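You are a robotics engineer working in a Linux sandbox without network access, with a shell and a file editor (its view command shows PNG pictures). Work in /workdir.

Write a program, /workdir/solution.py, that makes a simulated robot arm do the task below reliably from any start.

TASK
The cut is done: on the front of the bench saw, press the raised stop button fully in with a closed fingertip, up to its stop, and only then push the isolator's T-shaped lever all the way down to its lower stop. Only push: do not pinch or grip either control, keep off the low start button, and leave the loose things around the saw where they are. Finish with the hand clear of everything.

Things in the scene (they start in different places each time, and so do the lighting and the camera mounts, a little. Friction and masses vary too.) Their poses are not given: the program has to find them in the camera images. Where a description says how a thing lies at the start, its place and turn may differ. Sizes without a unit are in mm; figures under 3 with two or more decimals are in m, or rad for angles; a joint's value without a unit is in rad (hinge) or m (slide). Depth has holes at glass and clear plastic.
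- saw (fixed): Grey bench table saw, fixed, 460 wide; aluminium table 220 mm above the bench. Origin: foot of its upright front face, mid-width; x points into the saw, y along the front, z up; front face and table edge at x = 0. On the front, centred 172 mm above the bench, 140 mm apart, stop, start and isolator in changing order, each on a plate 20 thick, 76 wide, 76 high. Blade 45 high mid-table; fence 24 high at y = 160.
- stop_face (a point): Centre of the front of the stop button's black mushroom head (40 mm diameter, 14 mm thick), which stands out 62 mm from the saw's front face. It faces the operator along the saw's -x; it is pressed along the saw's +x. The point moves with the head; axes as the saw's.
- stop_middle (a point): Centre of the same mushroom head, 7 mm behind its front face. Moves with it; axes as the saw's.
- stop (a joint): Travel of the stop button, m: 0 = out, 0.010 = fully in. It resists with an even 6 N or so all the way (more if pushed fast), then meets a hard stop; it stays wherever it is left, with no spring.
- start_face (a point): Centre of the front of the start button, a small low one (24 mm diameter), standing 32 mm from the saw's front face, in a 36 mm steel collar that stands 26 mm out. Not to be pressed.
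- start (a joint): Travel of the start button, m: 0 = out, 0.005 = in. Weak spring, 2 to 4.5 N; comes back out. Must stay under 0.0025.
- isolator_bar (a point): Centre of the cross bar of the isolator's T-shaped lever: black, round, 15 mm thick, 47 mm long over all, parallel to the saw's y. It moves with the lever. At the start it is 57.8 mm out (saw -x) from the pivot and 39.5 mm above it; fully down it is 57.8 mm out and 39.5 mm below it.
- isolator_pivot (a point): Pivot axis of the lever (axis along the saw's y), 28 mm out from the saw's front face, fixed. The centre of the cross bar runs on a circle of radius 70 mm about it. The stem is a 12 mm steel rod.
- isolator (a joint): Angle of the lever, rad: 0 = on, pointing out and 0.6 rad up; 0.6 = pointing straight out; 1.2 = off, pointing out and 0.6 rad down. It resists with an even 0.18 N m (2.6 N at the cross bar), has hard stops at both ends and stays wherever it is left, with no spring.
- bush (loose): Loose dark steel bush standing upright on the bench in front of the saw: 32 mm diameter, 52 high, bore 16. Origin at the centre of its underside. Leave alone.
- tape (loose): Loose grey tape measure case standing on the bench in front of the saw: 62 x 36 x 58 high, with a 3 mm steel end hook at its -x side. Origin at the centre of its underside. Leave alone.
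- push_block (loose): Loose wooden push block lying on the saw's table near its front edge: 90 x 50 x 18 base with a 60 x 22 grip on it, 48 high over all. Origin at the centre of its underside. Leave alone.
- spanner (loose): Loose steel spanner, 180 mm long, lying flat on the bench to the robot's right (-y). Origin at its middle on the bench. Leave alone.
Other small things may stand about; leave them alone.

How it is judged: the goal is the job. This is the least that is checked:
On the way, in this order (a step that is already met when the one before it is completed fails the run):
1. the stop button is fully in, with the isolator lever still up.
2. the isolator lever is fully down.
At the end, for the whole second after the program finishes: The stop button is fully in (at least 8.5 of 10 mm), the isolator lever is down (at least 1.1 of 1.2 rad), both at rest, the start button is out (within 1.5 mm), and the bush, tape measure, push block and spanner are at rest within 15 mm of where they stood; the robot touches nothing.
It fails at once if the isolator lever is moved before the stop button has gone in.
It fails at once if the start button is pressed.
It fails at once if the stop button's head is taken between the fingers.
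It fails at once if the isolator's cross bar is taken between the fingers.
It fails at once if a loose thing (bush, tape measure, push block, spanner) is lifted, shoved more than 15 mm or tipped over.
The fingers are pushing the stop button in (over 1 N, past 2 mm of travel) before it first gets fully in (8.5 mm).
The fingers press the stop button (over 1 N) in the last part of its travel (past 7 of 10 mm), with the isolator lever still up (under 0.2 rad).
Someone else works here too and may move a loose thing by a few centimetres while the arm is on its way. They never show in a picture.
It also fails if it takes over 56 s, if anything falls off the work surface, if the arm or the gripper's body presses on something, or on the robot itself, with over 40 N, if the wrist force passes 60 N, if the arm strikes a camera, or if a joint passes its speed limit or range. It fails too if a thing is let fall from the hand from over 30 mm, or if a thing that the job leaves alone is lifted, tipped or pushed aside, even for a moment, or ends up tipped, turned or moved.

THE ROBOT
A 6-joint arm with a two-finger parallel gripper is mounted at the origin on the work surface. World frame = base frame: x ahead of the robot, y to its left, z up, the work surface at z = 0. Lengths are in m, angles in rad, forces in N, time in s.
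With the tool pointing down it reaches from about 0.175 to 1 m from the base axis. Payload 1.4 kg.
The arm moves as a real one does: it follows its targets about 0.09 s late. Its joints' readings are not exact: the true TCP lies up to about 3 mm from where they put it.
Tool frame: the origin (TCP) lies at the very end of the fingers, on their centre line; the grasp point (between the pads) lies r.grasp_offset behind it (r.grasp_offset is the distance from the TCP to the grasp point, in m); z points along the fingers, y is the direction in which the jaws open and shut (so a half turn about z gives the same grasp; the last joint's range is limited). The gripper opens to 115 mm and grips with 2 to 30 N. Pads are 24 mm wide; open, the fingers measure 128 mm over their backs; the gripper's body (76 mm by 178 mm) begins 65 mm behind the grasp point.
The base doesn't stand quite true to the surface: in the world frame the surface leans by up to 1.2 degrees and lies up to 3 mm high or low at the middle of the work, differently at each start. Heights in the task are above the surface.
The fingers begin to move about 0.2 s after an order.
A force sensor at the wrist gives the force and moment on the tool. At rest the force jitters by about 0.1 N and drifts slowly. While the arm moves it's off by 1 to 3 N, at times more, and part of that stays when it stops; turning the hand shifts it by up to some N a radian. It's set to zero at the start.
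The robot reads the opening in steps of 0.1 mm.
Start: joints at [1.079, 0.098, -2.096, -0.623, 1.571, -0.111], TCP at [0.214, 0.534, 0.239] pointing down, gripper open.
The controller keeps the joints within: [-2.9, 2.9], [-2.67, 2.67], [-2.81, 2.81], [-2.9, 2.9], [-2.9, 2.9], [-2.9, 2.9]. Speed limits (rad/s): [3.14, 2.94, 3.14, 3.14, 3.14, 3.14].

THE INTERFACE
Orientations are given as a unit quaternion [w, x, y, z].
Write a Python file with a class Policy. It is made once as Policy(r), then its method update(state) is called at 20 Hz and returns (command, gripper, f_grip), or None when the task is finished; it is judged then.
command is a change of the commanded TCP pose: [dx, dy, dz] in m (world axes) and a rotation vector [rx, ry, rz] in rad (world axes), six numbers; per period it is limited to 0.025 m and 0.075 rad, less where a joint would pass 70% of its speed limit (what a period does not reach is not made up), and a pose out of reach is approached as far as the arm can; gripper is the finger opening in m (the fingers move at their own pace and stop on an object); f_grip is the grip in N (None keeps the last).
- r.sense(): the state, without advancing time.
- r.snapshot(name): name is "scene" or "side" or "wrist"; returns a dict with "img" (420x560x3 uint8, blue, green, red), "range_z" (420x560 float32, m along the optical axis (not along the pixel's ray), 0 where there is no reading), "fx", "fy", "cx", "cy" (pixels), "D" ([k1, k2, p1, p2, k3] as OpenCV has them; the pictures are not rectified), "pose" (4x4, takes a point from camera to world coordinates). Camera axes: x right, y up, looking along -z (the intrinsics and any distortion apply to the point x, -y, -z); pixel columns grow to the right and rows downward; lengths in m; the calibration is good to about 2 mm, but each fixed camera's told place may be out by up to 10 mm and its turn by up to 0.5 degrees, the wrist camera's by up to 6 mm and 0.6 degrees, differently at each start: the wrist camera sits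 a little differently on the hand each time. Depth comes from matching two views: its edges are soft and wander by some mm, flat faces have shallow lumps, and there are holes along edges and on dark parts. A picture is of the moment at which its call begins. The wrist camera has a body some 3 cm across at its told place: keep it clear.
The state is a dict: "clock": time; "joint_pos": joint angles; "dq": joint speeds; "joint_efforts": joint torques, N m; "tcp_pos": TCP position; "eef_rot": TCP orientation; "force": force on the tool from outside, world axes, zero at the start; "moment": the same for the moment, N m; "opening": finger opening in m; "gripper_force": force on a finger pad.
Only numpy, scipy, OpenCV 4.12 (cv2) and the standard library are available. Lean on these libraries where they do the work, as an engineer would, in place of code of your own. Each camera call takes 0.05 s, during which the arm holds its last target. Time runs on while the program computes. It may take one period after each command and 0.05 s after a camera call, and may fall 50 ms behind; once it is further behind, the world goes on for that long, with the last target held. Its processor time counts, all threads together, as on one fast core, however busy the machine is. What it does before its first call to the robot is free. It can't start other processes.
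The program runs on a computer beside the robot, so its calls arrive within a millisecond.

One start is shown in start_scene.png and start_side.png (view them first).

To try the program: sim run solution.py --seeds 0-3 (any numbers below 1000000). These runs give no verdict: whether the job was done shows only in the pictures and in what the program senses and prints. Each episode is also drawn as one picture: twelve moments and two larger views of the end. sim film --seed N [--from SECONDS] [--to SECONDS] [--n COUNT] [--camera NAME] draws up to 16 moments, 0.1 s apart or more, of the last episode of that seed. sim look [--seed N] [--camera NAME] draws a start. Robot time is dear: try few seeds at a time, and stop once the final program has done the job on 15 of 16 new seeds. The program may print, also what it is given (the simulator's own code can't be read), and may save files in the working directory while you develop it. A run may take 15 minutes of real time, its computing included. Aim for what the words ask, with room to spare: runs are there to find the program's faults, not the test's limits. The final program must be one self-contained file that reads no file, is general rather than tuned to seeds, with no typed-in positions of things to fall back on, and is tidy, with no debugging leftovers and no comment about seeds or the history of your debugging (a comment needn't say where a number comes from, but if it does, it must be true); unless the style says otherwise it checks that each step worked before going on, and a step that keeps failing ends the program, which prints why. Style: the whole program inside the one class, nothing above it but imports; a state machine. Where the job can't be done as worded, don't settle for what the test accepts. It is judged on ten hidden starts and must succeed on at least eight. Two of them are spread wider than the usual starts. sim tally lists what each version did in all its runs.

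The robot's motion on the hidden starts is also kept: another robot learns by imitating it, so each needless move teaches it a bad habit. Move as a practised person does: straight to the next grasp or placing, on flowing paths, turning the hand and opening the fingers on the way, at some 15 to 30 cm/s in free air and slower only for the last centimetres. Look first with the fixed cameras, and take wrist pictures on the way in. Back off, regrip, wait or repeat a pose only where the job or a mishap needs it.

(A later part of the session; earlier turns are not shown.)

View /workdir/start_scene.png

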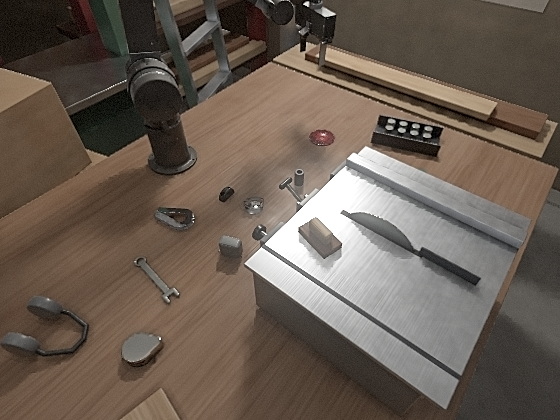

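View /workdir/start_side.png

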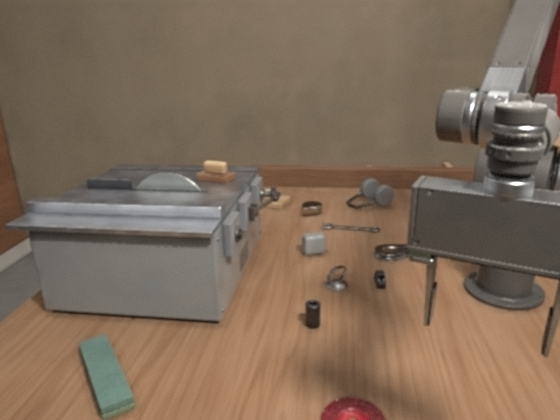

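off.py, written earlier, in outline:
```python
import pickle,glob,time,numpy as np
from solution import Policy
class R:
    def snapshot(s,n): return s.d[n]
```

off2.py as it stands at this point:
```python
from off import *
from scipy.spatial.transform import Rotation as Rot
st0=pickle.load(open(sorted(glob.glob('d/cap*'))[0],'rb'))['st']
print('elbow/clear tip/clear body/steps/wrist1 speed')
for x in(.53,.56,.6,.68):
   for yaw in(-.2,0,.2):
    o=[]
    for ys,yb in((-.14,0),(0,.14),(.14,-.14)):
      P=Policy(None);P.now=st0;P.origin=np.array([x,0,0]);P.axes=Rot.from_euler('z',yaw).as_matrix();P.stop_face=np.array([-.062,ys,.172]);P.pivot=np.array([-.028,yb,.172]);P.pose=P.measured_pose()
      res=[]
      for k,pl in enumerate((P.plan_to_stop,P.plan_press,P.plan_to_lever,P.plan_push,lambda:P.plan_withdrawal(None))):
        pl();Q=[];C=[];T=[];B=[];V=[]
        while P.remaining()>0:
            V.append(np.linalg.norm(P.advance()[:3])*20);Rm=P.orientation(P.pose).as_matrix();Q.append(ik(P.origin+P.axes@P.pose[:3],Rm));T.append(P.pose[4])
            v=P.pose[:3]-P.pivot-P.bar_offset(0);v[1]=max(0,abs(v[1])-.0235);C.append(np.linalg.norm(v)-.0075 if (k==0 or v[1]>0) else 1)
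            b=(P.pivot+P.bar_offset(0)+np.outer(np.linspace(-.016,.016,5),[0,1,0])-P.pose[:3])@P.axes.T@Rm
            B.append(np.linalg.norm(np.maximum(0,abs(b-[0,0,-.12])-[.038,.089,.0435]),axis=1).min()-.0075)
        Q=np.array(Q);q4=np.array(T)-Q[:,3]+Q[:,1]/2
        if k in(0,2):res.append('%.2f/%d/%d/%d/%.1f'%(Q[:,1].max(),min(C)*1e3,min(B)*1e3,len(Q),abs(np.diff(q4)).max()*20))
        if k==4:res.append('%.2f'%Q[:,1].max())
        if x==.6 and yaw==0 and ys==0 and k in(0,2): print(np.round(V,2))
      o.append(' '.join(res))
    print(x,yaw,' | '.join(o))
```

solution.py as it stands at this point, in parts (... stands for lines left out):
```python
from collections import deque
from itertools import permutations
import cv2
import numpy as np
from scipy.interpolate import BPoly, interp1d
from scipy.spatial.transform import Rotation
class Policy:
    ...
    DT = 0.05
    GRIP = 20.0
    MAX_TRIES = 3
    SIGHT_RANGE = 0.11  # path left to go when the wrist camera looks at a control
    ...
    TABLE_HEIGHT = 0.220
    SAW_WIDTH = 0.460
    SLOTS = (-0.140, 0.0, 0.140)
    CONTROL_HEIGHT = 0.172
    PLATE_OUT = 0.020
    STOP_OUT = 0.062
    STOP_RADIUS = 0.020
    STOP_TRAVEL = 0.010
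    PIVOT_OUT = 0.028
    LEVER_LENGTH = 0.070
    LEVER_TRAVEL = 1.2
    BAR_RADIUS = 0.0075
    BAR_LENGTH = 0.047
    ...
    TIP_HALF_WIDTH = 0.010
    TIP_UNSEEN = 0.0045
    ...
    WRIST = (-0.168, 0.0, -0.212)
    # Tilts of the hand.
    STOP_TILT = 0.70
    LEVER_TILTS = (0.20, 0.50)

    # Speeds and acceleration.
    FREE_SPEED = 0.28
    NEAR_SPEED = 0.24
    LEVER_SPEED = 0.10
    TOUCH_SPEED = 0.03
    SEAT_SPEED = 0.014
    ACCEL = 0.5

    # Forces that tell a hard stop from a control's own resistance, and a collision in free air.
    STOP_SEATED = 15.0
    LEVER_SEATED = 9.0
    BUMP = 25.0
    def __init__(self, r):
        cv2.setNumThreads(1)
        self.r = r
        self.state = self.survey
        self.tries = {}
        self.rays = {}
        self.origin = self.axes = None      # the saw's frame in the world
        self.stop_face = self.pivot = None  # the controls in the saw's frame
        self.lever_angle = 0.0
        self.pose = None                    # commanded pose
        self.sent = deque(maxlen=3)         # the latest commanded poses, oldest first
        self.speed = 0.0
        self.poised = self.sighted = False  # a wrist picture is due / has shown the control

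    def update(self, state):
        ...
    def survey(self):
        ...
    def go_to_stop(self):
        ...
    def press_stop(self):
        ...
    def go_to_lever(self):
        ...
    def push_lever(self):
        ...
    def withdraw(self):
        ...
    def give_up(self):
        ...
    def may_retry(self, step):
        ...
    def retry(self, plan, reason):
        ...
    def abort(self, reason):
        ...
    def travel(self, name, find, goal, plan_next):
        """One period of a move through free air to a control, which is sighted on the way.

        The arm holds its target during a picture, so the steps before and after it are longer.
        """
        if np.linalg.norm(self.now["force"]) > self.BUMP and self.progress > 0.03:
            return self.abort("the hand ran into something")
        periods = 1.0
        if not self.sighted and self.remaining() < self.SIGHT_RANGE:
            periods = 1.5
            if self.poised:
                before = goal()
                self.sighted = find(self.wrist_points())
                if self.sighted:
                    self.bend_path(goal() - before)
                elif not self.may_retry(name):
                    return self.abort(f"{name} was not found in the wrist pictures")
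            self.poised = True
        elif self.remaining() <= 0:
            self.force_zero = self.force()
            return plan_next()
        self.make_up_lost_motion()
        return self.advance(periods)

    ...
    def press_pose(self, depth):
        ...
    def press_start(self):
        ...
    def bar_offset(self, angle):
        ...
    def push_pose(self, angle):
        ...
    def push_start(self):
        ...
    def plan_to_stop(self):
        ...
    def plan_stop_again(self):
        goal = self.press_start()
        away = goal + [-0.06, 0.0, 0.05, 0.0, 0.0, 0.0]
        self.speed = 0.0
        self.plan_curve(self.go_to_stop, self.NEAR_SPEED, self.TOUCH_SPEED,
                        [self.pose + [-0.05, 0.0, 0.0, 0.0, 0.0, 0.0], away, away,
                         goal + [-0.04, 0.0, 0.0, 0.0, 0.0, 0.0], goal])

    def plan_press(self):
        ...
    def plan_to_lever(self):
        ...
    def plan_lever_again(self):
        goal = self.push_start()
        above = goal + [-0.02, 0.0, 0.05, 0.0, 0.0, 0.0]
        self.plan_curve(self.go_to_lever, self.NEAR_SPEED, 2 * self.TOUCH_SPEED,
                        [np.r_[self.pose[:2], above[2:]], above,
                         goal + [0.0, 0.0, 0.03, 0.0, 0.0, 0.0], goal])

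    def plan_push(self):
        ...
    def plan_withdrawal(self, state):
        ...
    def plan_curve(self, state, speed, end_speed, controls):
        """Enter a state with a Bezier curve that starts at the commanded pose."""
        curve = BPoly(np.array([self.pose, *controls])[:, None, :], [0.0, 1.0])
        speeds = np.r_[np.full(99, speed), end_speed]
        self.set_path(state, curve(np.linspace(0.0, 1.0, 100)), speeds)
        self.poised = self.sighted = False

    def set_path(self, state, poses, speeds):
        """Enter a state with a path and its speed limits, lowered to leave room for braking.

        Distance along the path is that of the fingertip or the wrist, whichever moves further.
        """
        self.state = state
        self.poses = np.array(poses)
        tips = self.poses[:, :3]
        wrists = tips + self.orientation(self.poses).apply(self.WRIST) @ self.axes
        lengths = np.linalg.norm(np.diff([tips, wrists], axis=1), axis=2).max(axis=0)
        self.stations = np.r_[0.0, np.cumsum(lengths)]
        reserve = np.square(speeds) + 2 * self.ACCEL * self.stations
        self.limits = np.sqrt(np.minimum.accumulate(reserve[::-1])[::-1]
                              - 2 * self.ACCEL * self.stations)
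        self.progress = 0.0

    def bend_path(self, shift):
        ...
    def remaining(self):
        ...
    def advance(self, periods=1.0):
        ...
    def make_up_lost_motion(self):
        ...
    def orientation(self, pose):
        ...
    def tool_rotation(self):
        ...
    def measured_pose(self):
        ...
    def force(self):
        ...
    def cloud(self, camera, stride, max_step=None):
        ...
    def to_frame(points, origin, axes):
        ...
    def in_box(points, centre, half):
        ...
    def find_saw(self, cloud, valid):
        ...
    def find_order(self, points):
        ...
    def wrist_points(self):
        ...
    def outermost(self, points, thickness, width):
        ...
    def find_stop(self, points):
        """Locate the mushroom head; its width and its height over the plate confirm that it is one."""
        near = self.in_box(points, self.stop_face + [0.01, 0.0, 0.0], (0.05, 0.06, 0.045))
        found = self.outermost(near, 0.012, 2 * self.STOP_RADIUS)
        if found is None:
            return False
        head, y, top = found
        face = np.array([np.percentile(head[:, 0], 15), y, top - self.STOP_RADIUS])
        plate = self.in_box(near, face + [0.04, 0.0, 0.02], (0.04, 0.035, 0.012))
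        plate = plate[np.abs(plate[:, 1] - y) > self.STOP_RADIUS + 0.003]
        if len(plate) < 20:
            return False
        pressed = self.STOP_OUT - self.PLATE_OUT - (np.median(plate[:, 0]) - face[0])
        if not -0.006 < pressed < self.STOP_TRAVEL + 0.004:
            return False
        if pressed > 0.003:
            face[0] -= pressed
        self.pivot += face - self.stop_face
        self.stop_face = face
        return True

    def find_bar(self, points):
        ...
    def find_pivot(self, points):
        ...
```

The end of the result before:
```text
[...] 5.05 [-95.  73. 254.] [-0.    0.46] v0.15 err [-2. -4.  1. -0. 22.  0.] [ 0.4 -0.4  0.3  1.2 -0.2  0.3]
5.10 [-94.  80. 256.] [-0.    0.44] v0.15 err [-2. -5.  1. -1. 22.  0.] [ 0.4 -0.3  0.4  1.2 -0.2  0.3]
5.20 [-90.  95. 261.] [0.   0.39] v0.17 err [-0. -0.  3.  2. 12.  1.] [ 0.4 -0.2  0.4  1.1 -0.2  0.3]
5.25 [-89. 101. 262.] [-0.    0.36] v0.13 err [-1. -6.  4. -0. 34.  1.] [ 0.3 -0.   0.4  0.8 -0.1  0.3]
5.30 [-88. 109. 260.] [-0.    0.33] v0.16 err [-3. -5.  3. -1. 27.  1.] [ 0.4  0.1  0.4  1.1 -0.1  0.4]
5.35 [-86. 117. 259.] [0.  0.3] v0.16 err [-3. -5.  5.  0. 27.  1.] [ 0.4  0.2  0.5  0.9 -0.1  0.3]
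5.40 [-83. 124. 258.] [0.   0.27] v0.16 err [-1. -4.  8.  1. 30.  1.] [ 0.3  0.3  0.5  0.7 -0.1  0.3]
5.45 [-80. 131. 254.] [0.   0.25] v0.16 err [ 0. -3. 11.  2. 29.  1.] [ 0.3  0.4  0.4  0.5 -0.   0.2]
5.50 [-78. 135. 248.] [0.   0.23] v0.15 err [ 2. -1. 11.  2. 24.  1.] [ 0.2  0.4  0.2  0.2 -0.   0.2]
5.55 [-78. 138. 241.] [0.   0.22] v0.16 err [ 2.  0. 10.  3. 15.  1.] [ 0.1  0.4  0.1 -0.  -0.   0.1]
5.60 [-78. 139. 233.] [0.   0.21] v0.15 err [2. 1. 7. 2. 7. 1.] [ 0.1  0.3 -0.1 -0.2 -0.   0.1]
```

```bash
cd /workdir; cat > ed.py <<'E'
s=open('solution.py').read()
def rep(a,b):
    global s
    assert s.count(a)==1,a
    s=s.replace(a,b)
rep("LEVER_SPEED = 0.10","LEVER_SPEED = 0.09")
rep('''        """Enter a state with a Bezier curve that starts at the commanded pose."""
        curve = BPoly(np.array([self.pose, *controls])[:, None, :], [0.0, 1.0])
        speeds = np.r_[np.full(99, speed), end_speed]
        self.set_path(state, curve(np.linspace(0.0, 1.0, 100)), speeds)
        self.poised = self.sighted = False
''','''        """Enter a state with a Bezier curve from the commanded pose, paced by fingertip and wrist."""
        curve = BPoly(np.array([self.pose, *controls])[:, None, :], [0.0, 1.0])
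        speeds = np.r_[np.full(99, speed), end_speed]
        self.set_path(state, curve(np.linspace(0.0, 1.0, 100)), speeds, pacer=self.WRIST)
        self.sight_range = min(self.SIGHT_RANGE, self.remaining() / 2)
        self.poised = self.sighted = False
''')
rep("def set_path(self, state, poses, speeds):","def set_path(self, state, poses, speeds, pacer=(0.0, 0.0, 0.0)):")
rep("Distance along the path is that of the fingertip or the wrist, whichever moves further.","Distance along it is that of the TCP or of the tool point pacer, whichever moves further.")
rep("wrists = tips + self.orientation(self.poses).apply(self.WRIST)","pacers = tips + self.orientation(self.poses).apply(pacer)")
rep("[tips, wrists]","[tips, pacers]")
rep('''self.remaining() < self.SIGHT_RANGE:
            periods = 1.5
            if self.poised:
''','''self.remaining() <= self.sight_range:
            periods = 1.5
            if self.poised:
''')
rep('''                elif not self.may_retry(name):
                    return self.abort(f"{name} was not found in the wrist pictures")
            self.poised = True
''','''                elif self.may_retry(name):
                    self.sight_range = 0.8 * self.remaining()
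                else:
                    return self.abort(f"{name} was not found in the wrist pictures")
            self.poised = not self.poised
''')
rep('''        self.speed = 0.0
        self.poised = self.sighted = False  #''','''        self.poses = self.stations = self.limits = None  # the path: poses, distances, speeds
        self.progress = self.speed = 0.0
        self.force_zero = None              # the force reading just before a touch
        self.sight_range = self.SIGHT_RANGE
        self.poised = self.sighted = False  #''')
rep("        self.r = r\n","        self.r = r\n        self.now = None                     # the robot's latest state\n")
rep("away = goal + [-0.06, 0.0, 0.05, 0.0, 0.0, 0.0]","away = goal + [-0.05, 0.0, 0.09, 0.0, -0.1, 0.0]")
rep('''        above = goal + [-0.02, 0.0, 0.05, 0.0, 0.0, 0.0]
''','''        above = goal + [-0.05, 0.0, 0.06, 0.0, 0.0, 0.0]
''')
open('solution.py','w').write(s)
E
python ed.py; sed -i "s/f0=getattr(s,'force_zero',0)/f0=s.force_zero/" wrap.txt; cat solution.py wrap.txt > dbg.py
cat dbg.py - > fault.py <<'E'
B2=Policy
class Policy(B2):
    n=0;k=0
    def plan_press(s):
        super().plan_press(); s.n+=1
        if s.n==1: s.stations=s.stations[:14];s.poses=s.poses[:14];s.limits=s.limits[:14]
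    def plan_push(s):
        super().plan_push(); s.k+=1
        if s.k==1: s.stations=s.stations[:35];s.poses=s.poses[:35];s.limits=s.limits[:35]
E
sim run fault.py --seeds 5-6
```

```text
seed 5: ran (12.85 s)
  peaks (forces smoothed over 0.04 s; joint_speed as a share of its limit): {'wrist_N': 24.93, 'joint_speed': 0.43}
  printed:
    Trying again: the stop button did not seat where it should.
    Trying again: the isolator lever did not go fully down.
    Done: the stop button is in and the isolator is down.
    origin [ 0.653  0.011 -0.001] yaw 0.00 stop [-0.066  0.008  0.169] piv [-0.033 -0.131  0.169] 
     seat depth 9.6 lever end [0.5 0.4 0.5] angle 1.200 elbow 2.53 {'the stop button did not seat where it should': 1, 'the isolator lever did not go fully down': 1}
seed 6: ran (13.05 s)
  peaks (forces smoothed over 0.04 s; joint_speed as a share of its limit): {'wrist_N': 24.41, 'joint_speed': 0.62}
  printed:
    Trying again: the stop button did not seat where it should.
    Trying again: the isolator lever did not go fully down.
    Done: the stop button is in and the isolator is down.
    origin [ 0.555 -0.082  0.007] yaw 0.02 stop [-0.069  0.008  0.165] piv [-0.034  0.148  0.165] 
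     seat depth 10.7 lever end [0.  0.9 0.3] angle 1.199 elbow 2.75 {'the stop button did not seat where it should': 1, 'the isolator lever did not go fully down': 1}
seed 5 drawn, picture: /workdir/pics/film_18_5.png
seed 6 drawn, picture: /workdir/pics/film_18_6.png
2 run
```

```bash
cd /workdir; sed -n 1,300p solution.py; rm d/run*; sim run dbg.py --seeds 100-107 | grep -v drawn
```

```text
from collections import deque
from itertools import permutations

import cv2
import numpy as np
from scipy.interpolate import BPoly, interp1d
from scipy.spatial.transform import Rotation


class Policy:
    """Switch off a bench saw: press the stop button in, then push the isolator lever down.

    States: survey -> go_to_stop -> press_stop -> go_to_lever -> push_lever -> withdraw.
    A step that fails its check is tried again; one that keeps failing leads to give_up.

    Planning is done in the saw's frame. A pose is [x, y, z, yaw, tilt, roll]; with all angles
    zero the fingers point down, the wrist camera faces the saw and the jaws lie along its front.
    A positive tilt swings the fingertips toward the saw.
    """

    DT = 0.05
    GRIP = 20.0
    MAX_TRIES = 3
    SIGHT_RANGE = 0.11  # path left to go when the wrist camera looks at a control

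    # The saw.
    TABLE_HEIGHT = 0.220
    SAW_WIDTH = 0.460
    SLOTS = (-0.140, 0.0, 0.140)
    CONTROL_HEIGHT = 0.172
    PLATE_OUT = 0.020
    STOP_OUT = 0.062
    STOP_RADIUS = 0.020
    STOP_TRAVEL = 0.010
    PIVOT_OUT = 0.028
    LEVER_LENGTH = 0.070
    LEVER_TRAVEL = 1.2
    BAR_RADIUS = 0.0075
    BAR_LENGTH = 0.047

    # The closed fingertip: half its width, and how far short of the TCP its flank ends in depth.
    TIP_HALF_WIDTH = 0.010
    TIP_UNSEEN = 0.0045

    # Where the forearm ends, in the tool's frame.
    WRIST = (-0.168, 0.0, -0.212)

    # Tilts of the hand.
    STOP_TILT = 0.70
    LEVER_TILTS = (0.20, 0.50)

    # Speeds and acceleration.
    FREE_SPEED = 0.28
    NEAR_SPEED = 0.24
    LEVER_SPEED = 0.09
    TOUCH_SPEED = 0.03
    SEAT_SPEED = 0.014
    ACCEL = 0.5

    # Forces that tell a hard stop from a control's own resistance, and a collision in free air.
    STOP_SEATED = 15.0
    LEVER_SEATED = 9.0
    BUMP = 25.0

    def __init__(self, r):
        cv2.setNumThreads(1)
        self.r = r
        self.now = None                     # the robot's latest state
        self.state = self.survey
        self.tries = {}
        self.rays = {}
        self.origin = self.axes = None      # the saw's frame in the world
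        self.stop_face = self.pivot = None  # the controls in the saw's frame
        self.lever_angle = 0.0
        self.pose = None                    # commanded pose
        self.sent = deque(maxlen=3)         # the latest commanded poses, oldest first
        self.poses = self.stations = self.limits = None  # the path: poses, distances, speeds
        self.progress = self.speed = 0.0
        self.force_zero = None              # the force reading just before a touch
        self.sight_range = self.SIGHT_RANGE
        self.poised = self.sighted = False  # a wrist picture is due / has shown the control

    def update(self, state):
        """Run the machine: a state returns a command, or nothing if it only handed over."""
        self.now = state
        while self.state is not None:
            command = self.state()
            if command is not None:
                return command, 0.0, self.GRIP
        return None

    # ------------------------------------------------------------------ states

    def survey(self):
        """Find the saw and the order of its controls with the fixed scene camera."""
        cloud, valid = self.cloud("scene", 1)
        if self.find_saw(cloud, valid) and self.find_order(cloud[valid]):
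            self.pose = self.measured_pose()
            self.plan_to_stop()
        elif self.may_retry("survey"):
            return np.zeros(6)
        else:
            print("Giving up: the saw and its controls were not found in the scene picture.")
            self.state = None

    def go_to_stop(self):
        """Sweep in front of the stop button, correcting the aim from a wrist picture."""
        return self.travel("the stop button", self.find_stop, self.press_start, self.plan_press)

    def press_stop(self):
        """Push along the button's axis until it meets its hard stop."""
        depth = self.measured_pose()[0] - self.press_pose(0.0)[0]
        seated = (self.force_zero - self.force())[0] > self.STOP_SEATED
        if seated and abs(depth - self.STOP_TRAVEL) < 0.005:
            self.plan_to_lever()
        elif seated or self.remaining() <= 0:
            self.retry(self.plan_stop_again, "the stop button did not seat where it should")
        else:
            return self.advance()

    def go_to_lever(self):
        """Arc over to just above the cross bar, correcting the aim from a wrist picture."""
        return self.travel("the cross bar", self.find_pivot, self.push_start, self.plan_push)

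    def push_lever(self):
        """Follow the cross bar's circle down until the lever meets its lower stop."""
        load = self.force() - self.force_zero
        arm = self.measured_pose()[:3] - self.pivot
        resistance = np.cross(arm, load)[1] / np.hypot(arm[0], arm[2])
        if resistance > self.LEVER_SEATED or np.linalg.norm(load) > self.BUMP or self.remaining() <= 0:
            self.plan_withdrawal(self.withdraw)
        else:
            return self.advance()

    def withdraw(self):
        """Lift clear, then check in a wrist picture that the lever is down."""
        if self.remaining() > 0:
            return self.advance()
        bar = self.find_bar(self.wrist_points())
        if bar is None:
            if self.may_retry("final look"):
                return np.zeros(6)
            print("Giving up: the lever cannot be seen, so its position is unconfirmed.")
            self.state = None
            return None
        arm = bar - self.pivot
        self.lever_angle = self.LEVER_TRAVEL / 2 - np.arctan2(arm[2], -arm[0])
        if self.lever_angle > self.LEVER_TRAVEL - 0.08:
            print("Done: the stop button is in and the isolator is down.")
            self.state = None
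        else:
            self.retry(self.plan_lever_again, "the isolator lever did not go fully down")

    def give_up(self):
        """Back away from the saw and end."""
        if self.remaining() > 0:
            return self.advance()
        self.state = None

    # ------------------------------------------------------------- transitions

    def may_retry(self, step):
        self.tries[step] = self.tries.get(step, 0) + 1
        return self.tries[step] < self.MAX_TRIES

    def retry(self, plan, reason):
        if self.may_retry(reason):
            print(f"Trying again: {reason}.")
            plan()
        else:
            self.abort(reason)

    def abort(self, reason):
        print(f"Giving up: {reason}.")
        self.plan_withdrawal(self.give_up)

    def travel(self, name, find, goal, plan_next):
        """One period of a move through free air to a control, which is sighted on the way.

        The arm holds its target during a picture, so the steps before and after it are longer.
        """
        if np.linalg.norm(self.now["force"]) > self.BUMP and self.progress > 0.03:
            return self.abort("the hand ran into something")
        periods = 1.0
        if not self.sighted and self.remaining() <= self.sight_range:
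            periods = 1.5
            if self.poised:
                before = goal()
                self.sighted = find(self.wrist_points())
                if self.sighted:
                    self.bend_path(goal() - before)
                elif self.may_retry(name):
                    self.sight_range = 0.8 * self.remaining()
                else:
                    return self.abort(f"{name} was not found in the wrist pictures")
            self.poised = not self.poised
        elif self.remaining() <= 0:
            self.force_zero = self.force()
            return plan_next()
        self.make_up_lost_motion()
        return self.advance(periods)

    # ---------------------------------------------------------------- planning

    def press_pose(self, depth):
        """Pose with the fingertip's leading edge mid-button, depth past its face."""
        t = self.STOP_TILT
        edge = self.TIP_HALF_WIDTH * np.array([np.cos(t), 0.0, np.sin(t)])
        return np.r_[self.stop_face + [depth, 0.0, 0.0] - edge, 0.0, t, 0.0]

    def press_start(self):
        return self.press_pose(-0.008)

    def bar_offset(self, angle):
        """The cross bar's centre relative to the pivot."""
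        rise = self.LEVER_TRAVEL / 2 - angle
        return self.LEVER_LENGTH * np.array([-np.cos(rise), 0.0, np.sin(rise)])

    def push_pose(self, angle):
        """Pose with the end of the fingers on the cross bar, which rolls across it unslipping."""
        t = np.interp(angle, (0.0, self.LEVER_TRAVEL), self.LEVER_TILTS)
        rolled = angle - self.LEVER_TRAVEL / 2 - (t - np.mean(self.LEVER_TILTS))
        up, inward = np.array([[-np.sin(t), 0.0, np.cos(t)], [np.cos(t), 0.0, np.sin(t)]])
        tip = self.pivot + self.bar_offset(angle) + self.BAR_RADIUS * (up - rolled * inward)
        return np.r_[tip, 0.0, t, 0.0]

    def push_start(self):
        return self.push_pose(self.lever_angle - 0.12)

    def plan_to_stop(self):
        """The path stays above the lever. At a close saw the hand tilts late, to spare the elbow."""
        start, goal = self.pose, self.press_start()
        tilt = np.interp(np.linalg.norm(self.origin[:2]), (0.53, 0.60), (0.15, self.STOP_TILT))
        passing = np.array([-0.10, 0.6 * goal[1] + 0.4 * start[1], 0.32, 0.0, tilt, 0.0])
        self.plan_curve(self.go_to_stop, self.FREE_SPEED, self.TOUCH_SPEED,
                        [0.6 * start + 0.4 * passing, passing,
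                         goal + [-0.035, 0.02, 0.12, 0.0, 0.4 * (tilt - self.STOP_TILT), 0.0],
                         goal + [-0.045, 0.0, 0.005, 0.0, 0.0, 0.0], goal])

    def plan_stop_again(self):
        goal = self.press_start()
        away = goal + [-0.05, 0.0, 0.09, 0.0, -0.1, 0.0]
        self.speed = 0.0
        self.plan_curve(self.go_to_stop, self.NEAR_SPEED, self.TOUCH_SPEED,
                        [self.pose + [-0.05, 0.0, 0.0, 0.0, 0.0, 0.0], away, away,
                         goal + [-0.04, 0.0, 0.0, 0.0, 0.0, 0.0], goal])

    def plan_press(self):
        depths = np.linspace(-0.008, self.STOP_TRAVEL + 0.008, 27)
        speeds = np.interp(depths, (0.003, 0.007), (self.TOUCH_SPEED, self.SEAT_SPEED))
        self.set_path(self.press_stop, [self.press_pose(d) for d in depths], speeds)

    def plan_to_lever(self):
        start, goal = self.pose, self.push_start()
        side = np.sign(goal[1] - start[1])
        self.speed = 0.0
        self.plan_curve(self.go_to_lever, self.NEAR_SPEED, 2 * self.TOUCH_SPEED,
                        [start + [-0.05, 0.0, 0.02, 0.0, 0.0, 0.0],
                         np.r_[goal[0] - 0.02, start[1] + 0.03 * side, goal[2] + 0.05, 0.0, 0.6, 0.0],
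                         goal + [-0.01, -0.02 * side, 0.05, 0.0, 0.1, 0.0],
                         goal + [0.005, 0.0, 0.035, 0.0, 0.0, 0.0], goal])

    def plan_lever_again(self):
        goal = self.push_start()
        above = goal + [-0.05, 0.0, 0.06, 0.0, 0.0, 0.0]
        self.plan_curve(self.go_to_lever, self.NEAR_SPEED, 2 * self.TOUCH_SPEED,
                        [np.r_[self.pose[:2], above[2:]], above,
                         goal + [0.0, 0.0, 0.03, 0.0, 0.0, 0.0], goal])

    def plan_push(self):
        angles = np.linspace(self.lever_angle - 0.12, self.LEVER_TRAVEL + 0.15, 60)
        speeds = np.interp(angles, (self.LEVER_TRAVEL - 0.30, self.LEVER_TRAVEL - 0.06),
                           (self.LEVER_SPEED, self.SEAT_SPEED))
        self.set_path(self.push_lever, [self.push_pose(a) for a in angles], speeds)

    def plan_withdrawal(self, state):
        self.speed = 0.0
        self.plan_curve(state, self.NEAR_SPEED, self.SEAT_SPEED,
                        [self.pose + [-0.015, 0.0, 0.02, 0.0, 0.0, 0.0],
                         self.pose + [-0.03, 0.0, 0.06, 0.0, -0.12, 0.0]])

    # ------------------------------------------------------------------ motion

    def plan_curve(self, state, speed, end_speed, controls):
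        """Enter a state with a Bezier curve from the commanded pose, paced by fingertip and wrist."""
        curve = BPoly(np.array([self.pose, *controls])[:, None, :], [0.0, 1.0])
        speeds = np.r_[np.full(99, speed), end_speed]
        self.set_path(state, curve(np.linspace(0.0, 1.0, 100)), speeds, pacer=self.WRIST)
        self.sight_range = min(self.SIGHT_RANGE, self.remaining() / 2)
        self.poised = self.sighted = False

    def set_path(self, state, poses, speeds, pacer=(0.0, 0.0, 0.0)):
        """Enter a state with a path and its speed limits, lowered to leave room for braking.

        Distance along it is that of the TCP or of the tool point pacer, whichever moves further.
        """
        self.state = state
        self.poses = np.array(poses)
        tips = self.poses[:, :3]
        pacers = tips + self.orientation(self.poses).apply(pacer) @ self.axes
seed 100: ran (9.15 s)
  peaks (forces smoothed over 0.04 s; joint_speed as a share of its limit): {'wrist_N': 22.21, 'joint_speed': 0.6}
  printed:
    Done: the stop button is in and the isolator is down.
    origin [0.552 0.097 0.007] yaw -0.05 stop [-0.077  0.009  0.161] piv [-0.044 -0.13   0.161] 
     seat depth 9.3 lever end [0.6 2.4 1.7] angle 1.197 elbow 2.74 {}
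seed 101: ran (10.21 s, 0.06 s of it while the program computed)
  peaks (forces smoothed over 0.04 s; joint_speed as a share of its limit): {'wrist_N': 24.5, 'joint_speed': 0.33}
  printed:
    Done: the stop button is in and the isolator is down.
    origin [ 0.627  0.046 -0.006] yaw 0.22 stop [-0.066 -0.136  0.173] piv [-0.033  0.139  0.174] 
     seat depth 9.9 lever end [0.3 0.5 1.7] angle 1.191 elbow 2.62 {}
seed 102: ran (9.4 s, 0.05 s of it while the program computed)
  peaks (forces smoothed over 0.04 s; joint_speed as a share of its limit): {'wrist_N': 22.54, 'joint_speed': 0.42}
  printed:
    Done: the stop button is in and the isolator is down.
    origin [ 0.631 -0.017  0.002] yaw -0.24 stop [-0.062  0.008  0.164] piv [-0.028  0.146  0.163] 
     seat depth 9.2 lever end [-0.8 -0.3  2.3] angle 1.185 elbow 2.53 {}
seed 103: ran (8.85 s)
  peaks (forces smoothed over 0.04 s; joint_speed as a share of its limit): {'wrist_N': 31.15, 'joint_speed': 0.65}
  printed:
    Done: the stop button is in and the isolator is down.
    origin [ 0.474 -0.012 -0.01 ] yaw 0.12 stop [-0.058  0.158  0.177] piv [-0.027 -0.122  0.176] 
     seat depth 9.1 lever end [7.3 9.6 5.1] angle 1.193 elbow 2.82 {}
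seed 104: ran (9.1 s)
  peaks (forces smoothed over 0.04 s; joint_speed as a share of its limit): {'wrist_N': 23.55, 'joint_speed': 0.41}
  printed:
    Done: the stop button is in and the isolator is down.
    origin [ 0.624  0.107 -0.001] yaw -0.14 stop [-0.071  0.007  0.17 ] piv [-0.039  0.145  0.171] 
     seat depth 9.2 lever end [0.1 0.7 1.5] angle 1.187 elbow 2.50 {}
seed 105: ran (9.5 s)
  peaks (forces smoothed over 0.04 s; joint_speed as a share of its limit): {'wrist_N': 22.41, 'joint_speed': 0.61}
  printed:
    Done: the stop button is in and the isolator is down.
    origin [0.548 0.104 0.011] yaw -0.02 stop [-0.059 -0.128  0.16 ] piv [-0.024  0.007  0.16 ] 
     seat depth 9.3 lever end [-0.3  3.   2.4] angle 1.185 elbow 2.75 {}
seed 106: ran (9.6 s)
  peaks (forces smoothed over 0.04 s; joint_speed as a share of its limit): {'wrist_N': 23.8, 'joint_speed': 0.52}
  printed:
    Done: the stop button is in and the isolator is down.
    origin [ 0.563 -0.074  0.003] yaw 0.06 stop [-0.062  0.014  0.167] piv [-0.026  0.15   0.167] 
     seat depth 9.8 lever end [-0.   0.1  0.4] angle 1.192 elbow 2.74 {}
seed 107: ran (9.35 s, 0.1 s of it while the program computed)
  peaks (forces smoothed over 0.04 s; joint_speed as a share of its limit): {'wrist_N': 23.5, 'joint_speed': 0.63}
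  printed:
    Done: the stop button is in and the isolator is down.
    origin [ 0.515  0.032 -0.007] yaw 0.04 stop [-0.073  0.152  0.175] piv [-0.039 -0.126  0.174] 
     seat depth 8.2 lever end [-0.   3.1  3.1] angle 1.181 elbow 2.76 {}
8 run
```

```bash
cd /workdir; cat > ed.py <<'E'
s=open('solution.py').read()
def rep(a,b):
    global s
    assert s.count(a)==1,a
    s=s.replace(a,b)
rep('''    # Where the forearm ends, in the tool's frame.
    WRIST = (-0.168, 0.0, -0.212)

    # Tilts of the hand.
    STOP_TILT = 0.70
    LEVER_TILTS = (0.20, 0.50)
''','''    # The arm. The elbow meets its limit when the forearm's end is 0.145 from the shoulder.
    SHOULDER_HEIGHT = 0.277
    SIDE_OFFSET = 0.064
    WRIST_LINK = 0.168
    HAND_LENGTH = 0.212
    MIN_SPAN = 0.175

    # Tilts of the hand where the elbow has room: at the button, at the lever's top and bottom.
    STOP_TILT = 0.70
    LEVER_TILTS = (0.20, 0.50)
    MIN_TILT = 0.10
''')
rep("        self.lever_angle = 0.0\n","        self.stop_tilt, self.lever_tilts = self.STOP_TILT, self.LEVER_TILTS\n        self.lever_angle = 0.0\n")
rep('''            self.pose = self.measured_pose()
''','''            self.pose = self.measured_pose()
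            self.choose_tilts()
''')
rep('''    def press_pose(self, depth):''','''    def forearm_ends(self, poses):
        """Where the forearm ends, seen from the shoulder, for each of these poses."""
        pointing = self.orientation(poses).apply([0.0, 0.0, 1.0])
        hub = self.origin + poses[:, :3] @ self.axes.T - self.HAND_LENGTH * pointing
        heading = (np.arctan2(hub[:, 1], hub[:, 0])
                   - np.arcsin(self.SIDE_OFFSET / np.hypot(hub[:, 0], hub[:, 1])))
        across = np.c_[-np.sin(heading), np.cos(heading), np.zeros(len(poses))]
        link = np.cross(pointing, across)
        link *= self.WRIST_LINK / np.linalg.norm(link, axis=1, keepdims=True)
        return hub - link - self.SIDE_OFFSET * across - [0.0, 0.0, self.SHOULDER_HEIGHT]

    def allowed_tilt(self, point, wanted):
        """The tilt nearest the wanted one that leaves the elbow room with the TCP at this point."""
        tilts = np.linspace(self.MIN_TILT, wanted, 25)
        poses = np.array([[*point, 0.0, t, 0.0] for t in tilts])
        spans = np.minimum.accumulate(np.linalg.norm(self.forearm_ends(poses), axis=1))
        return tilts[spans >= self.MIN_SPAN].max(initial=self.MIN_TILT)

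    def choose_tilts(self):
        self.stop_tilt = self.allowed_tilt(self.stop_face + [-0.04, 0.0, 0.0], self.STOP_TILT)
        outermost = self.pivot + [-self.LEVER_LENGTH - 0.015, 0.0, -0.02]
        bottom = self.allowed_tilt(outermost, self.LEVER_TILTS[1])
        self.lever_tilts = (min(self.LEVER_TILTS[0], bottom), bottom)

    def press_pose(self, depth):''')
rep("        t = self.STOP_TILT\n","        t = self.stop_tilt\n")
rep("self.LEVER_TRAVEL), self.LEVER_TILTS)","self.LEVER_TRAVEL), self.lever_tilts)")
rep("np.mean(self.LEVER_TILTS)","np.mean(self.lever_tilts)")
rep('''        """The path stays above the lever. At a close saw the hand tilts late, to spare the elbow."""
''','''        """The path stays above the lever until it drops in front of the button."""
''')
rep("        tilt = np.interp(np.linalg.norm(self.origin[:2]), (0.53, 0.60), (0.15, self.STOP_TILT))\n","")
rep("0.32, 0.0, tilt, 0.0]","0.32, 0.0, goal[4], 0.0]")
rep("0.12, 0.0, 0.4 * (tilt - self.STOP_TILT), 0.0]","0.12, 0.0, 0.0, 0.0]")
rep("away = goal + [-0.05, 0.0, 0.09, 0.0, -0.1, 0.0]","away = goal + [-0.05, 0.0, 0.09, 0.0, 0.0, 0.0]")
rep('''        side = np.sign(goal[1] - start[1])
''','''        side, turn = np.sign(goal[1] - start[1]), goal[4] - start[4]
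''')
rep('''                         np.r_[goal[0] - 0.02, start[1] + 0.03 * side, goal[2] + 0.05, 0.0, 0.6, 0.0],
                         goal + [-0.01, -0.02 * side, 0.05, 0.0, 0.1, 0.0],
''','''                         start + [-0.04, 0.03 * side, 0.11, 0.0, 0.2 * turn, 0.0],
                         goal + [-0.01, -0.02 * side, 0.05, 0.0, -0.2 * turn, 0.0],
''')
rep("(self.LEVER_TRAVEL - 0.30, self.LEVER_TRAVEL - 0.06)","(self.LEVER_TRAVEL - 0.30, self.LEVER_TRAVEL - 0.08)")
rep("self.pose + [-0.03, 0.0, 0.06, 0.0, -0.12, 0.0]","self.pose + [-0.03, 0.0, 0.06, 0.0, -0.3 * self.pose[4], 0.0]")
rep('''        """Enter a state with a Bezier curve from the commanded pose, paced by fingertip and wrist."""
        curve = BPoly(np.array([self.pose, *controls])[:, None, :], [0.0, 1.0])
        speeds = np.r_[np.full(99, speed), end_speed]
        self.set_path(state, curve(np.linspace(0.0, 1.0, 100)), speeds, pacer=self.WRIST)
''','''        """Enter a state with a Bezier curve that starts at the commanded pose.

        The hand is held more upright on the way if the elbow would otherwise fold too far.
        """
        controls = np.array([self.pose, *controls])
        for _ in range(12):
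            poses = BPoly(controls[:, None, :], [0.0, 1.0])(np.linspace(0.0, 1.0, 100))
            forearm = self.forearm_ends(poses)
            spans = np.linalg.norm(forearm, axis=1)
            if spans.min() >= min(self.MIN_SPAN, spans[0] - 0.01, spans[-1] - 0.01):
                break
            controls[1:-1, 4] *= 0.85
        self.set_path(state, poses, np.r_[np.full(99, speed), end_speed], forearm)
''')
rep("speeds, pacer=(0.0, 0.0, 0.0)):","speeds, *pacers):")
rep("Distance along it is that of the TCP or of the tool point pacer, whichever moves further.","Distance along it is that of the TCP or of a pacing point, whichever moves further.")
rep('''        tips = self.poses[:, :3]
        pacers = tips + self.orientation(self.poses).apply(pacer) @ self.axes
''','')
rep("[tips, pacers]","[self.poses[:, :3], *pacers]")
rep("np.percentile(head[:, 0], 15)","np.percentile(head[:, 0], 8)")
rep("self.in_box(near, face + [0.04, 0.0, 0.02], (0.04, 0.035, 0.012))","self.in_box(points, face + [0.04, 0.0, 0.028], (0.04, 0.035, 0.014))")
rep("np.median(plate[:, 0])","np.percentile(plate[:, 0], 8)")
rep("        if pressed > 0.003:","        if pressed > 0.004:")
open('solution.py','w').write(s)
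s=open('off2.py').read()
s=s.replace("(.53,.56,.6,.68)","(.43,.47,.51,.55,.6,.74)").replace("(-.2,0,.2)","(-.3,0,.3)").replace("((-.14,0),(0,.14),(.14,-.14))","((-.14,0),(0,.14),(.14,-.14),(.14,0))").replace("res=[]","P.choose_tilts();res=['t%.2f,%.2f'%(P.stop_tilt,P.lever_tilts[1])]").replace("if k==4:","if k>=3:").replace("if x==.6 and","if 0 and")
open('off2.py','w').write(s)
E
python ed.py; python off2.py
cat > off3.py <<'E'
from off import *
for f in sorted(glob.glob('d/run*.pkl')):
    d=pickle.load(open(f,'rb'));r=R();r.d={'scene':d['pics'][0][1]};P=Policy(r);P.update(d['pics'][0][2]);s0,p0=P.stop_face.copy(),P.pivot.copy()
    c,v=P.cloud('scene',1);pts=P.to_frame(c[v],P.origin,P.axes)
    print(f,[len(P.in_box(pts,[-.055,y,.18],(.015,.03,.022))) for y in P.SLOTS],[len(P.in_box(pts,[-.0858,y,.2115],(.018,.035,.018))) for y in P.SLOTS],s0[1],p0[1])
    for i,(n,s,st) in enumerate(d['pics'][1:-1]):
        P.stop_face,P.pivot=s0.copy(),p0.copy();r.d['wrist']=s;P.now=st;pts=P.wrist_points();a=P.find_stop(pts)
        if a:
            face=P.stop_face;h=P.in_box(pts,face+[.01,0,.005],(.025,.02,.02));pl=P.in_box(pts,face+[.04,0,.028],(.04,.035,.014));pl=pl[abs(pl[:,1]-face[1])>.023]
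            print('  ',i,((P.stop_face-s0)*1e3).round(1),'standoff %.1f'%(1e3*(np.percentile(pl[:,0],8)-np.percentile(h[:,0],8))),len(pl))
        else: print('  ',i,'-')
E
python off3.py; python off.py | sed -n 7,24p
```

```text
elbow/clear tip/clear body/steps/wrist1 speed
0.43 -0.3 t0.10,0.10 2.79/53/42/61/1.0 2.74/41/41/26/1.1 2.77 2.77 | t0.10,0.42 2.74/62/42/52/0.9 2.69/41/41/26/0.8 2.71 2.71 | t0.53,0.10 2.73/252/170/45/1.3 2.73/38/82/37/1.5 2.83 2.83 | t0.53,0.10 2.73/116/41/45/1.3 2.72/42/34/28/1.7 2.77 2.77
0.43 0 t0.15,0.10 2.72/44/42/63/1.1 2.67/41/39/26/1.1 2.79 2.79 | t0.10,0.10 2.75/51/42/54/1.0 2.70/41/41/26/1.0 2.72 2.72 | t0.12,0.10 2.71/252/171/44/0.9 2.67/39/82/36/0.9 2.72 2.72 | t0.12,0.10 2.71/115/42/44/0.9 2.66/41/40/26/1.1 2.79 2.79
0.43 0.3 t0.47,0.10 2.74/36/41/66/1.4 2.70/42/34/27/1.6 2.77 2.77 | t0.10,0.10 2.74/45/42/56/1.1 2.69/41/41/26/1.1 2.83 2.83 | t0.10,0.40 2.79/252/171/46/1.0 2.74/39/81/36/0.9 2.71 2.71 | t0.10,0.10 2.79/115/42/46/1.0 2.74/41/41/26/1.1 2.77 2.77
0.47 -0.3 t0.10,0.13 2.72/55/42/61/0.9 2.66/41/41/26/0.9 2.70 2.70 | t0.20,0.50 2.71/64/41/53/0.9 2.66/41/38/26/0.9 2.64 2.65 | t0.70,0.10 2.67/252/171/46/1.4 2.73/40/82/38/1.5 2.75 2.75 | t0.70,0.13 2.67/116/42/46/1.4 2.68/40/33/30/1.7 2.70 2.70
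0.47 0 t0.30,0.10 2.74/44/41/64/1.1 2.68/41/36/26/1.3 2.70 2.70 | t0.17,0.22 2.72/52/41/54/1.0 2.67/41/39/26/0.9 2.70 2.70 | t0.30,0.22 2.72/252/170/46/1.0 2.69/39/81/36/1.0 2.70 2.70 | t0.30,0.10 2.72/115/41/46/1.0 2.68/41/36/26/1.3 2.70 2.70
0.47 0.3 t0.70,0.13 2.74/36/42/68/1.7 2.69/42/33/29/1.7 2.70 2.70 | t0.20,0.10 2.72/45/41/56/1.1 2.67/41/38/26/1.2 2.75 2.75 | t0.10,0.50 2.72/252/171/47/1.0 2.67/39/81/36/0.7 2.66 2.66 | t0.10,0.13 2.72/115/42/47/1.0 2.66/41/41/26/0.9 2.70 2.70
0.51 -0.3 t0.22,0.33 2.71/56/41/62/1.0 2.66/41/38/26/1.0 2.70 2.70 | t0.40,0.50 2.72/66/41/54/1.1 2.66/43/35/27/1.2 2.56 2.57 | t0.70,0.17 2.59/252/171/48/1.2 2.66/39/82/37/1.2 2.70 2.70 | t0.70,0.33 2.59/116/42/48/1.2 2.60/41/33/30/1.5 2.70 2.70
0.51 0 t0.50,0.27 2.74/44/41/65/1.2 2.68/42/34/27/1.5 2.70 2.70 | t0.35,0.47 2.73/53/41/55/1.1 2.67/41/36/26/1.2 2.70 2.71 | t0.60,0.43 2.74/252/170/47/1.4 2.72/36/81/37/1.4 2.70 2.70 | t0.60,0.27 2.74/116/41/47/1.4 2.71/41/33/28/1.6 2.70 2.70
0.51 0.3 t0.70,0.32 2.72/36/42/68/1.3 2.61/42/33/29/1.5 2.70 2.70 | t0.40,0.17 2.72/44/41/57/1.2 2.68/41/35/26/1.4 2.70 2.70 | t0.22,0.50 2.71/252/170/48/1.0 2.66/39/81/36/0.8 2.57 2.58 | t0.22,0.32 2.71/115/41/48/1.0 2.66/41/38/26/1.0 2.70 2.70
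0.55 -0.3 t0.42,0.50 2.73/57/41/63/1.1 2.67/42/35/27/1.3 2.65 2.66 | t0.70,0.50 2.69/67/42/56/1.3 2.64/41/33/32/1.4 2.47 2.48 | t0.70,0.35 2.50/252/171/49/1.1 2.58/39/81/37/1.0 2.69 2.70 | t0.70,0.50 2.50/116/42/49/1.1 2.52/42/33/30/1.4 2.65 2.66
0.55 0 t0.70,0.50 2.73/44/42/66/1.2 2.65/42/33/30/1.5 2.68 2.69 | t0.70,0.50 2.74/52/42/57/1.5 2.69/42/33/31/1.6 2.61 2.63 | t0.70,0.50 2.66/253/171/48/1.3 2.66/38/81/37/1.3 2.62 2.64 | t0.70,0.50 2.66/116/42/48/1.3 2.64/40/33/30/1.5 2.68 2.69
0.55 0.3 t0.70,0.50 2.70/36/42/69/0.9 2.53/40/33/29/1.4 2.66 2.67 | t0.70,0.35 2.73/42/42/60/1.6 2.69/41/33/30/1.6 2.69 2.70 | t0.42,0.50 2.73/252/170/49/1.1 2.67/39/81/36/1.1 2.48 2.49 | t0.42,0.50 2.73/116/41/49/1.1 2.67/42/35/27/1.3 2.66 2.67
0.6 -0.3 t0.70,0.50 2.69/58/42/64/1.0 2.62/40/33/31/1.4 2.53 2.54 | t0.70,0.50 2.58/70/42/57/1.1 2.52/41/33/32/1.3 2.35 2.37 | t0.70,0.50 2.39/252/171/52/1.0 2.47/39/81/38/0.9 2.62 2.63 | t0.70,0.50 2.39/116/42/52/1.0 2.41/40/33/30/1.3 2.53 2.54
0.6 0 t0.70,0.50 2.67/46/42/67/0.7 2.54/41/33/30/1.3 2.56 2.57 | t0.70,0.50 2.64/53/42/58/0.9 2.57/42/33/31/1.3 2.50 2.52 | t0.70,0.50 2.56/253/171/50/1.0 2.54/38/81/37/1.1 2.51 2.52 | t0.70,0.50 2.56/116/42/50/1.0 2.53/41/33/30/1.4 2.56 2.57
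0.6 0.3 t0.70,0.50 2.66/37/42/70/0.5 2.41/41/33/29/1.3 2.54 2.55 | t0.70,0.50 2.69/43/42/60/0.8 2.57/42/33/30/1.4 2.62 2.63 | t0.70,0.50 2.70/253/171/51/1.1 2.63/38/81/37/1.3 2.37 2.37 | t0.70,0.50 2.70/116/42/51/1.1 2.63/42/33/31/1.5 2.54 2.55
0.74 -0.3 t0.70,0.50 2.42/65/42/69/0.6 2.28/40/33/31/1.1 2.18 2.20 | t0.70,0.50 2.31/78/42/63/0.7 2.18/41/33/32/1.1 2.01 2.02 | t0.70,0.50 2.22/252/171/59/0.7 2.13/36/81/38/0.7 2.28 2.30 | t0.70,0.50 2.22/116/42/59/0.7 2.07/41/33/31/1.1 2.18 2.20
0.74 0 t0.70,0.50 2.42/49/42/72/0.5 2.20/42/33/31/1.1 2.21 2.23 | t0.70,0.50 2.35/58/42/64/0.6 2.22/40/33/31/1.1 2.17 2.18 | t0.70,0.50 2.26/253/171/57/0.7 2.20/39/81/38/0.8 2.17 2.19 | t0.70,0.50 2.26/116/42/57/0.7 2.19/41/33/31/1.2 2.21 2.23
0.74 0.3 t0.70,0.50 2.44/39/42/74/0.4 2.07/41/33/30/1.1 2.19 2.21 | t0.70,0.50 2.43/45/42/65/0.5 2.23/41/33/31/1.1 2.28 2.30 | t0.70,0.50 2.40/253/171/56/0.6 2.28/39/81/38/1.0 2.02 2.03 | t0.70,0.50 2.40/116/42/56/0.6 2.29/40/33/31/1.2 2.19 2.21
d/run_47427.pkl [23, 0, 41] [56, 0, 0] 0.14 -0.14
   0 [ 3.2 17.8  4.6] standoff 40.3 517
   1 -
   2 -
d/run_51544.pkl [26, 0, 57] [48, 0, 0] 0.14 -0.14
   0 [-11.5  12.4   2.9] standoff 40.8 591
   1 -
   2 -
d/run_54752.pkl [71, 16, 0] [0, 27, 0] -0.14 0.0
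   0 [  2.7  12.  -12. ] standoff 41.9 419
   1 [  4.1  13.3 -12.5] standoff 30.6 336
   2 -
d/run_55220.pkl [11, 68, 0] [33, 0, 0] 0.0 -0.14
   0 [-15.3   8.9 -11.1] standoff 40.7 490
   1 [-14.2   5.3 -10.9] standoff 30.8 361
   2 -
d/run_56261.pkl [0, 87, 14] [0, 0, 30] 0.0 0.14
   0 [-0.  14.4 -5.5] standoff 41.7 518
   1 [ 0.  14.7 -6.5] standoff 30.4 388
   2 -
d/run_62423.pkl [1, 62, 19] [0, 0, 20] 0.0 0.14
   0 [-10.    7.5  -2.3] standoff 41.4 438
   1 [-9.7  8.6 -2.4] standoff 31.4 380
   2 -
d/run_62686.pkl [78, 0, 11] [0, 0, 25] -0.14 0.14
   0 [-4.7  3.5  0.8] standoff 42.4 538
   1 -
   2 -
d/run_63123.pkl [7, 69, 11] [0, 0, 30] 0.0 0.14
   0 [-0.7  8.4 -7.7] standoff 41.6 438
   1 [-0.2 10.2 -8.1] standoff 31.3 355
   2 -
0 0.029 False [0. 0. 0.] True [-5.3 -1.2 -3.2]
1 0.024 True [-3.4  0.7 -2.9] True [-3.9 -3.2 -2.8]
2 0.024 True [-3.   0.1 -2. ] False [-3.   0.1 -2. ]
3 0.025 True [-3.8 -3.5 -1.2] False [-3.8 -3.5 -1.2]
4 0.024 True [-1.6  3.  -3.2] True [-2.7 -2.3 -3.7]
5 0.024 True [-0.1  3.8 -3. ] False [-0.1  3.8 -3. ]
0 0.031 False [0. 0. 0.] False [0. 0. 0.]
1 0.029 True [ -0.6   8.1 -14.3] False [ -0.6   8.1 -14.3]
2 0.031 True [ -0.7   5.9 -12.6] False [ -0.7   5.9 -12.6]
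3 0.028 True [ -0.9   5.3 -12.3] False [ -0.9   5.3 -12.3]
4 0.027 True [  0.4   3.8 -11.9] True [ -0.2   7.8 -12.2]
5 0.03 True [  2.6   0.9 -10.4] True [  0.3   6.  -11.1]
0 0.042 True [-10.2  14.1  -8.5] False [-10.2  14.1  -8.5]
1 0.032 True [-9.8 13.6 -6.2] False [-9.8 13.6 -6.2]
2 0.022 True [-9.4 11.7 -5.7] False [-9.4 11.7 -5.7]
3 0.032 True [-9.2 10.8 -5.6] False [-9.2 10.8 -5.6]
4 0.03 True [-9.   8.9 -5.1] True [-10.2  13.9  -4.7]
5 0.026 False [0. 0. 0.] True [-9.  12.1 -3.4]
```

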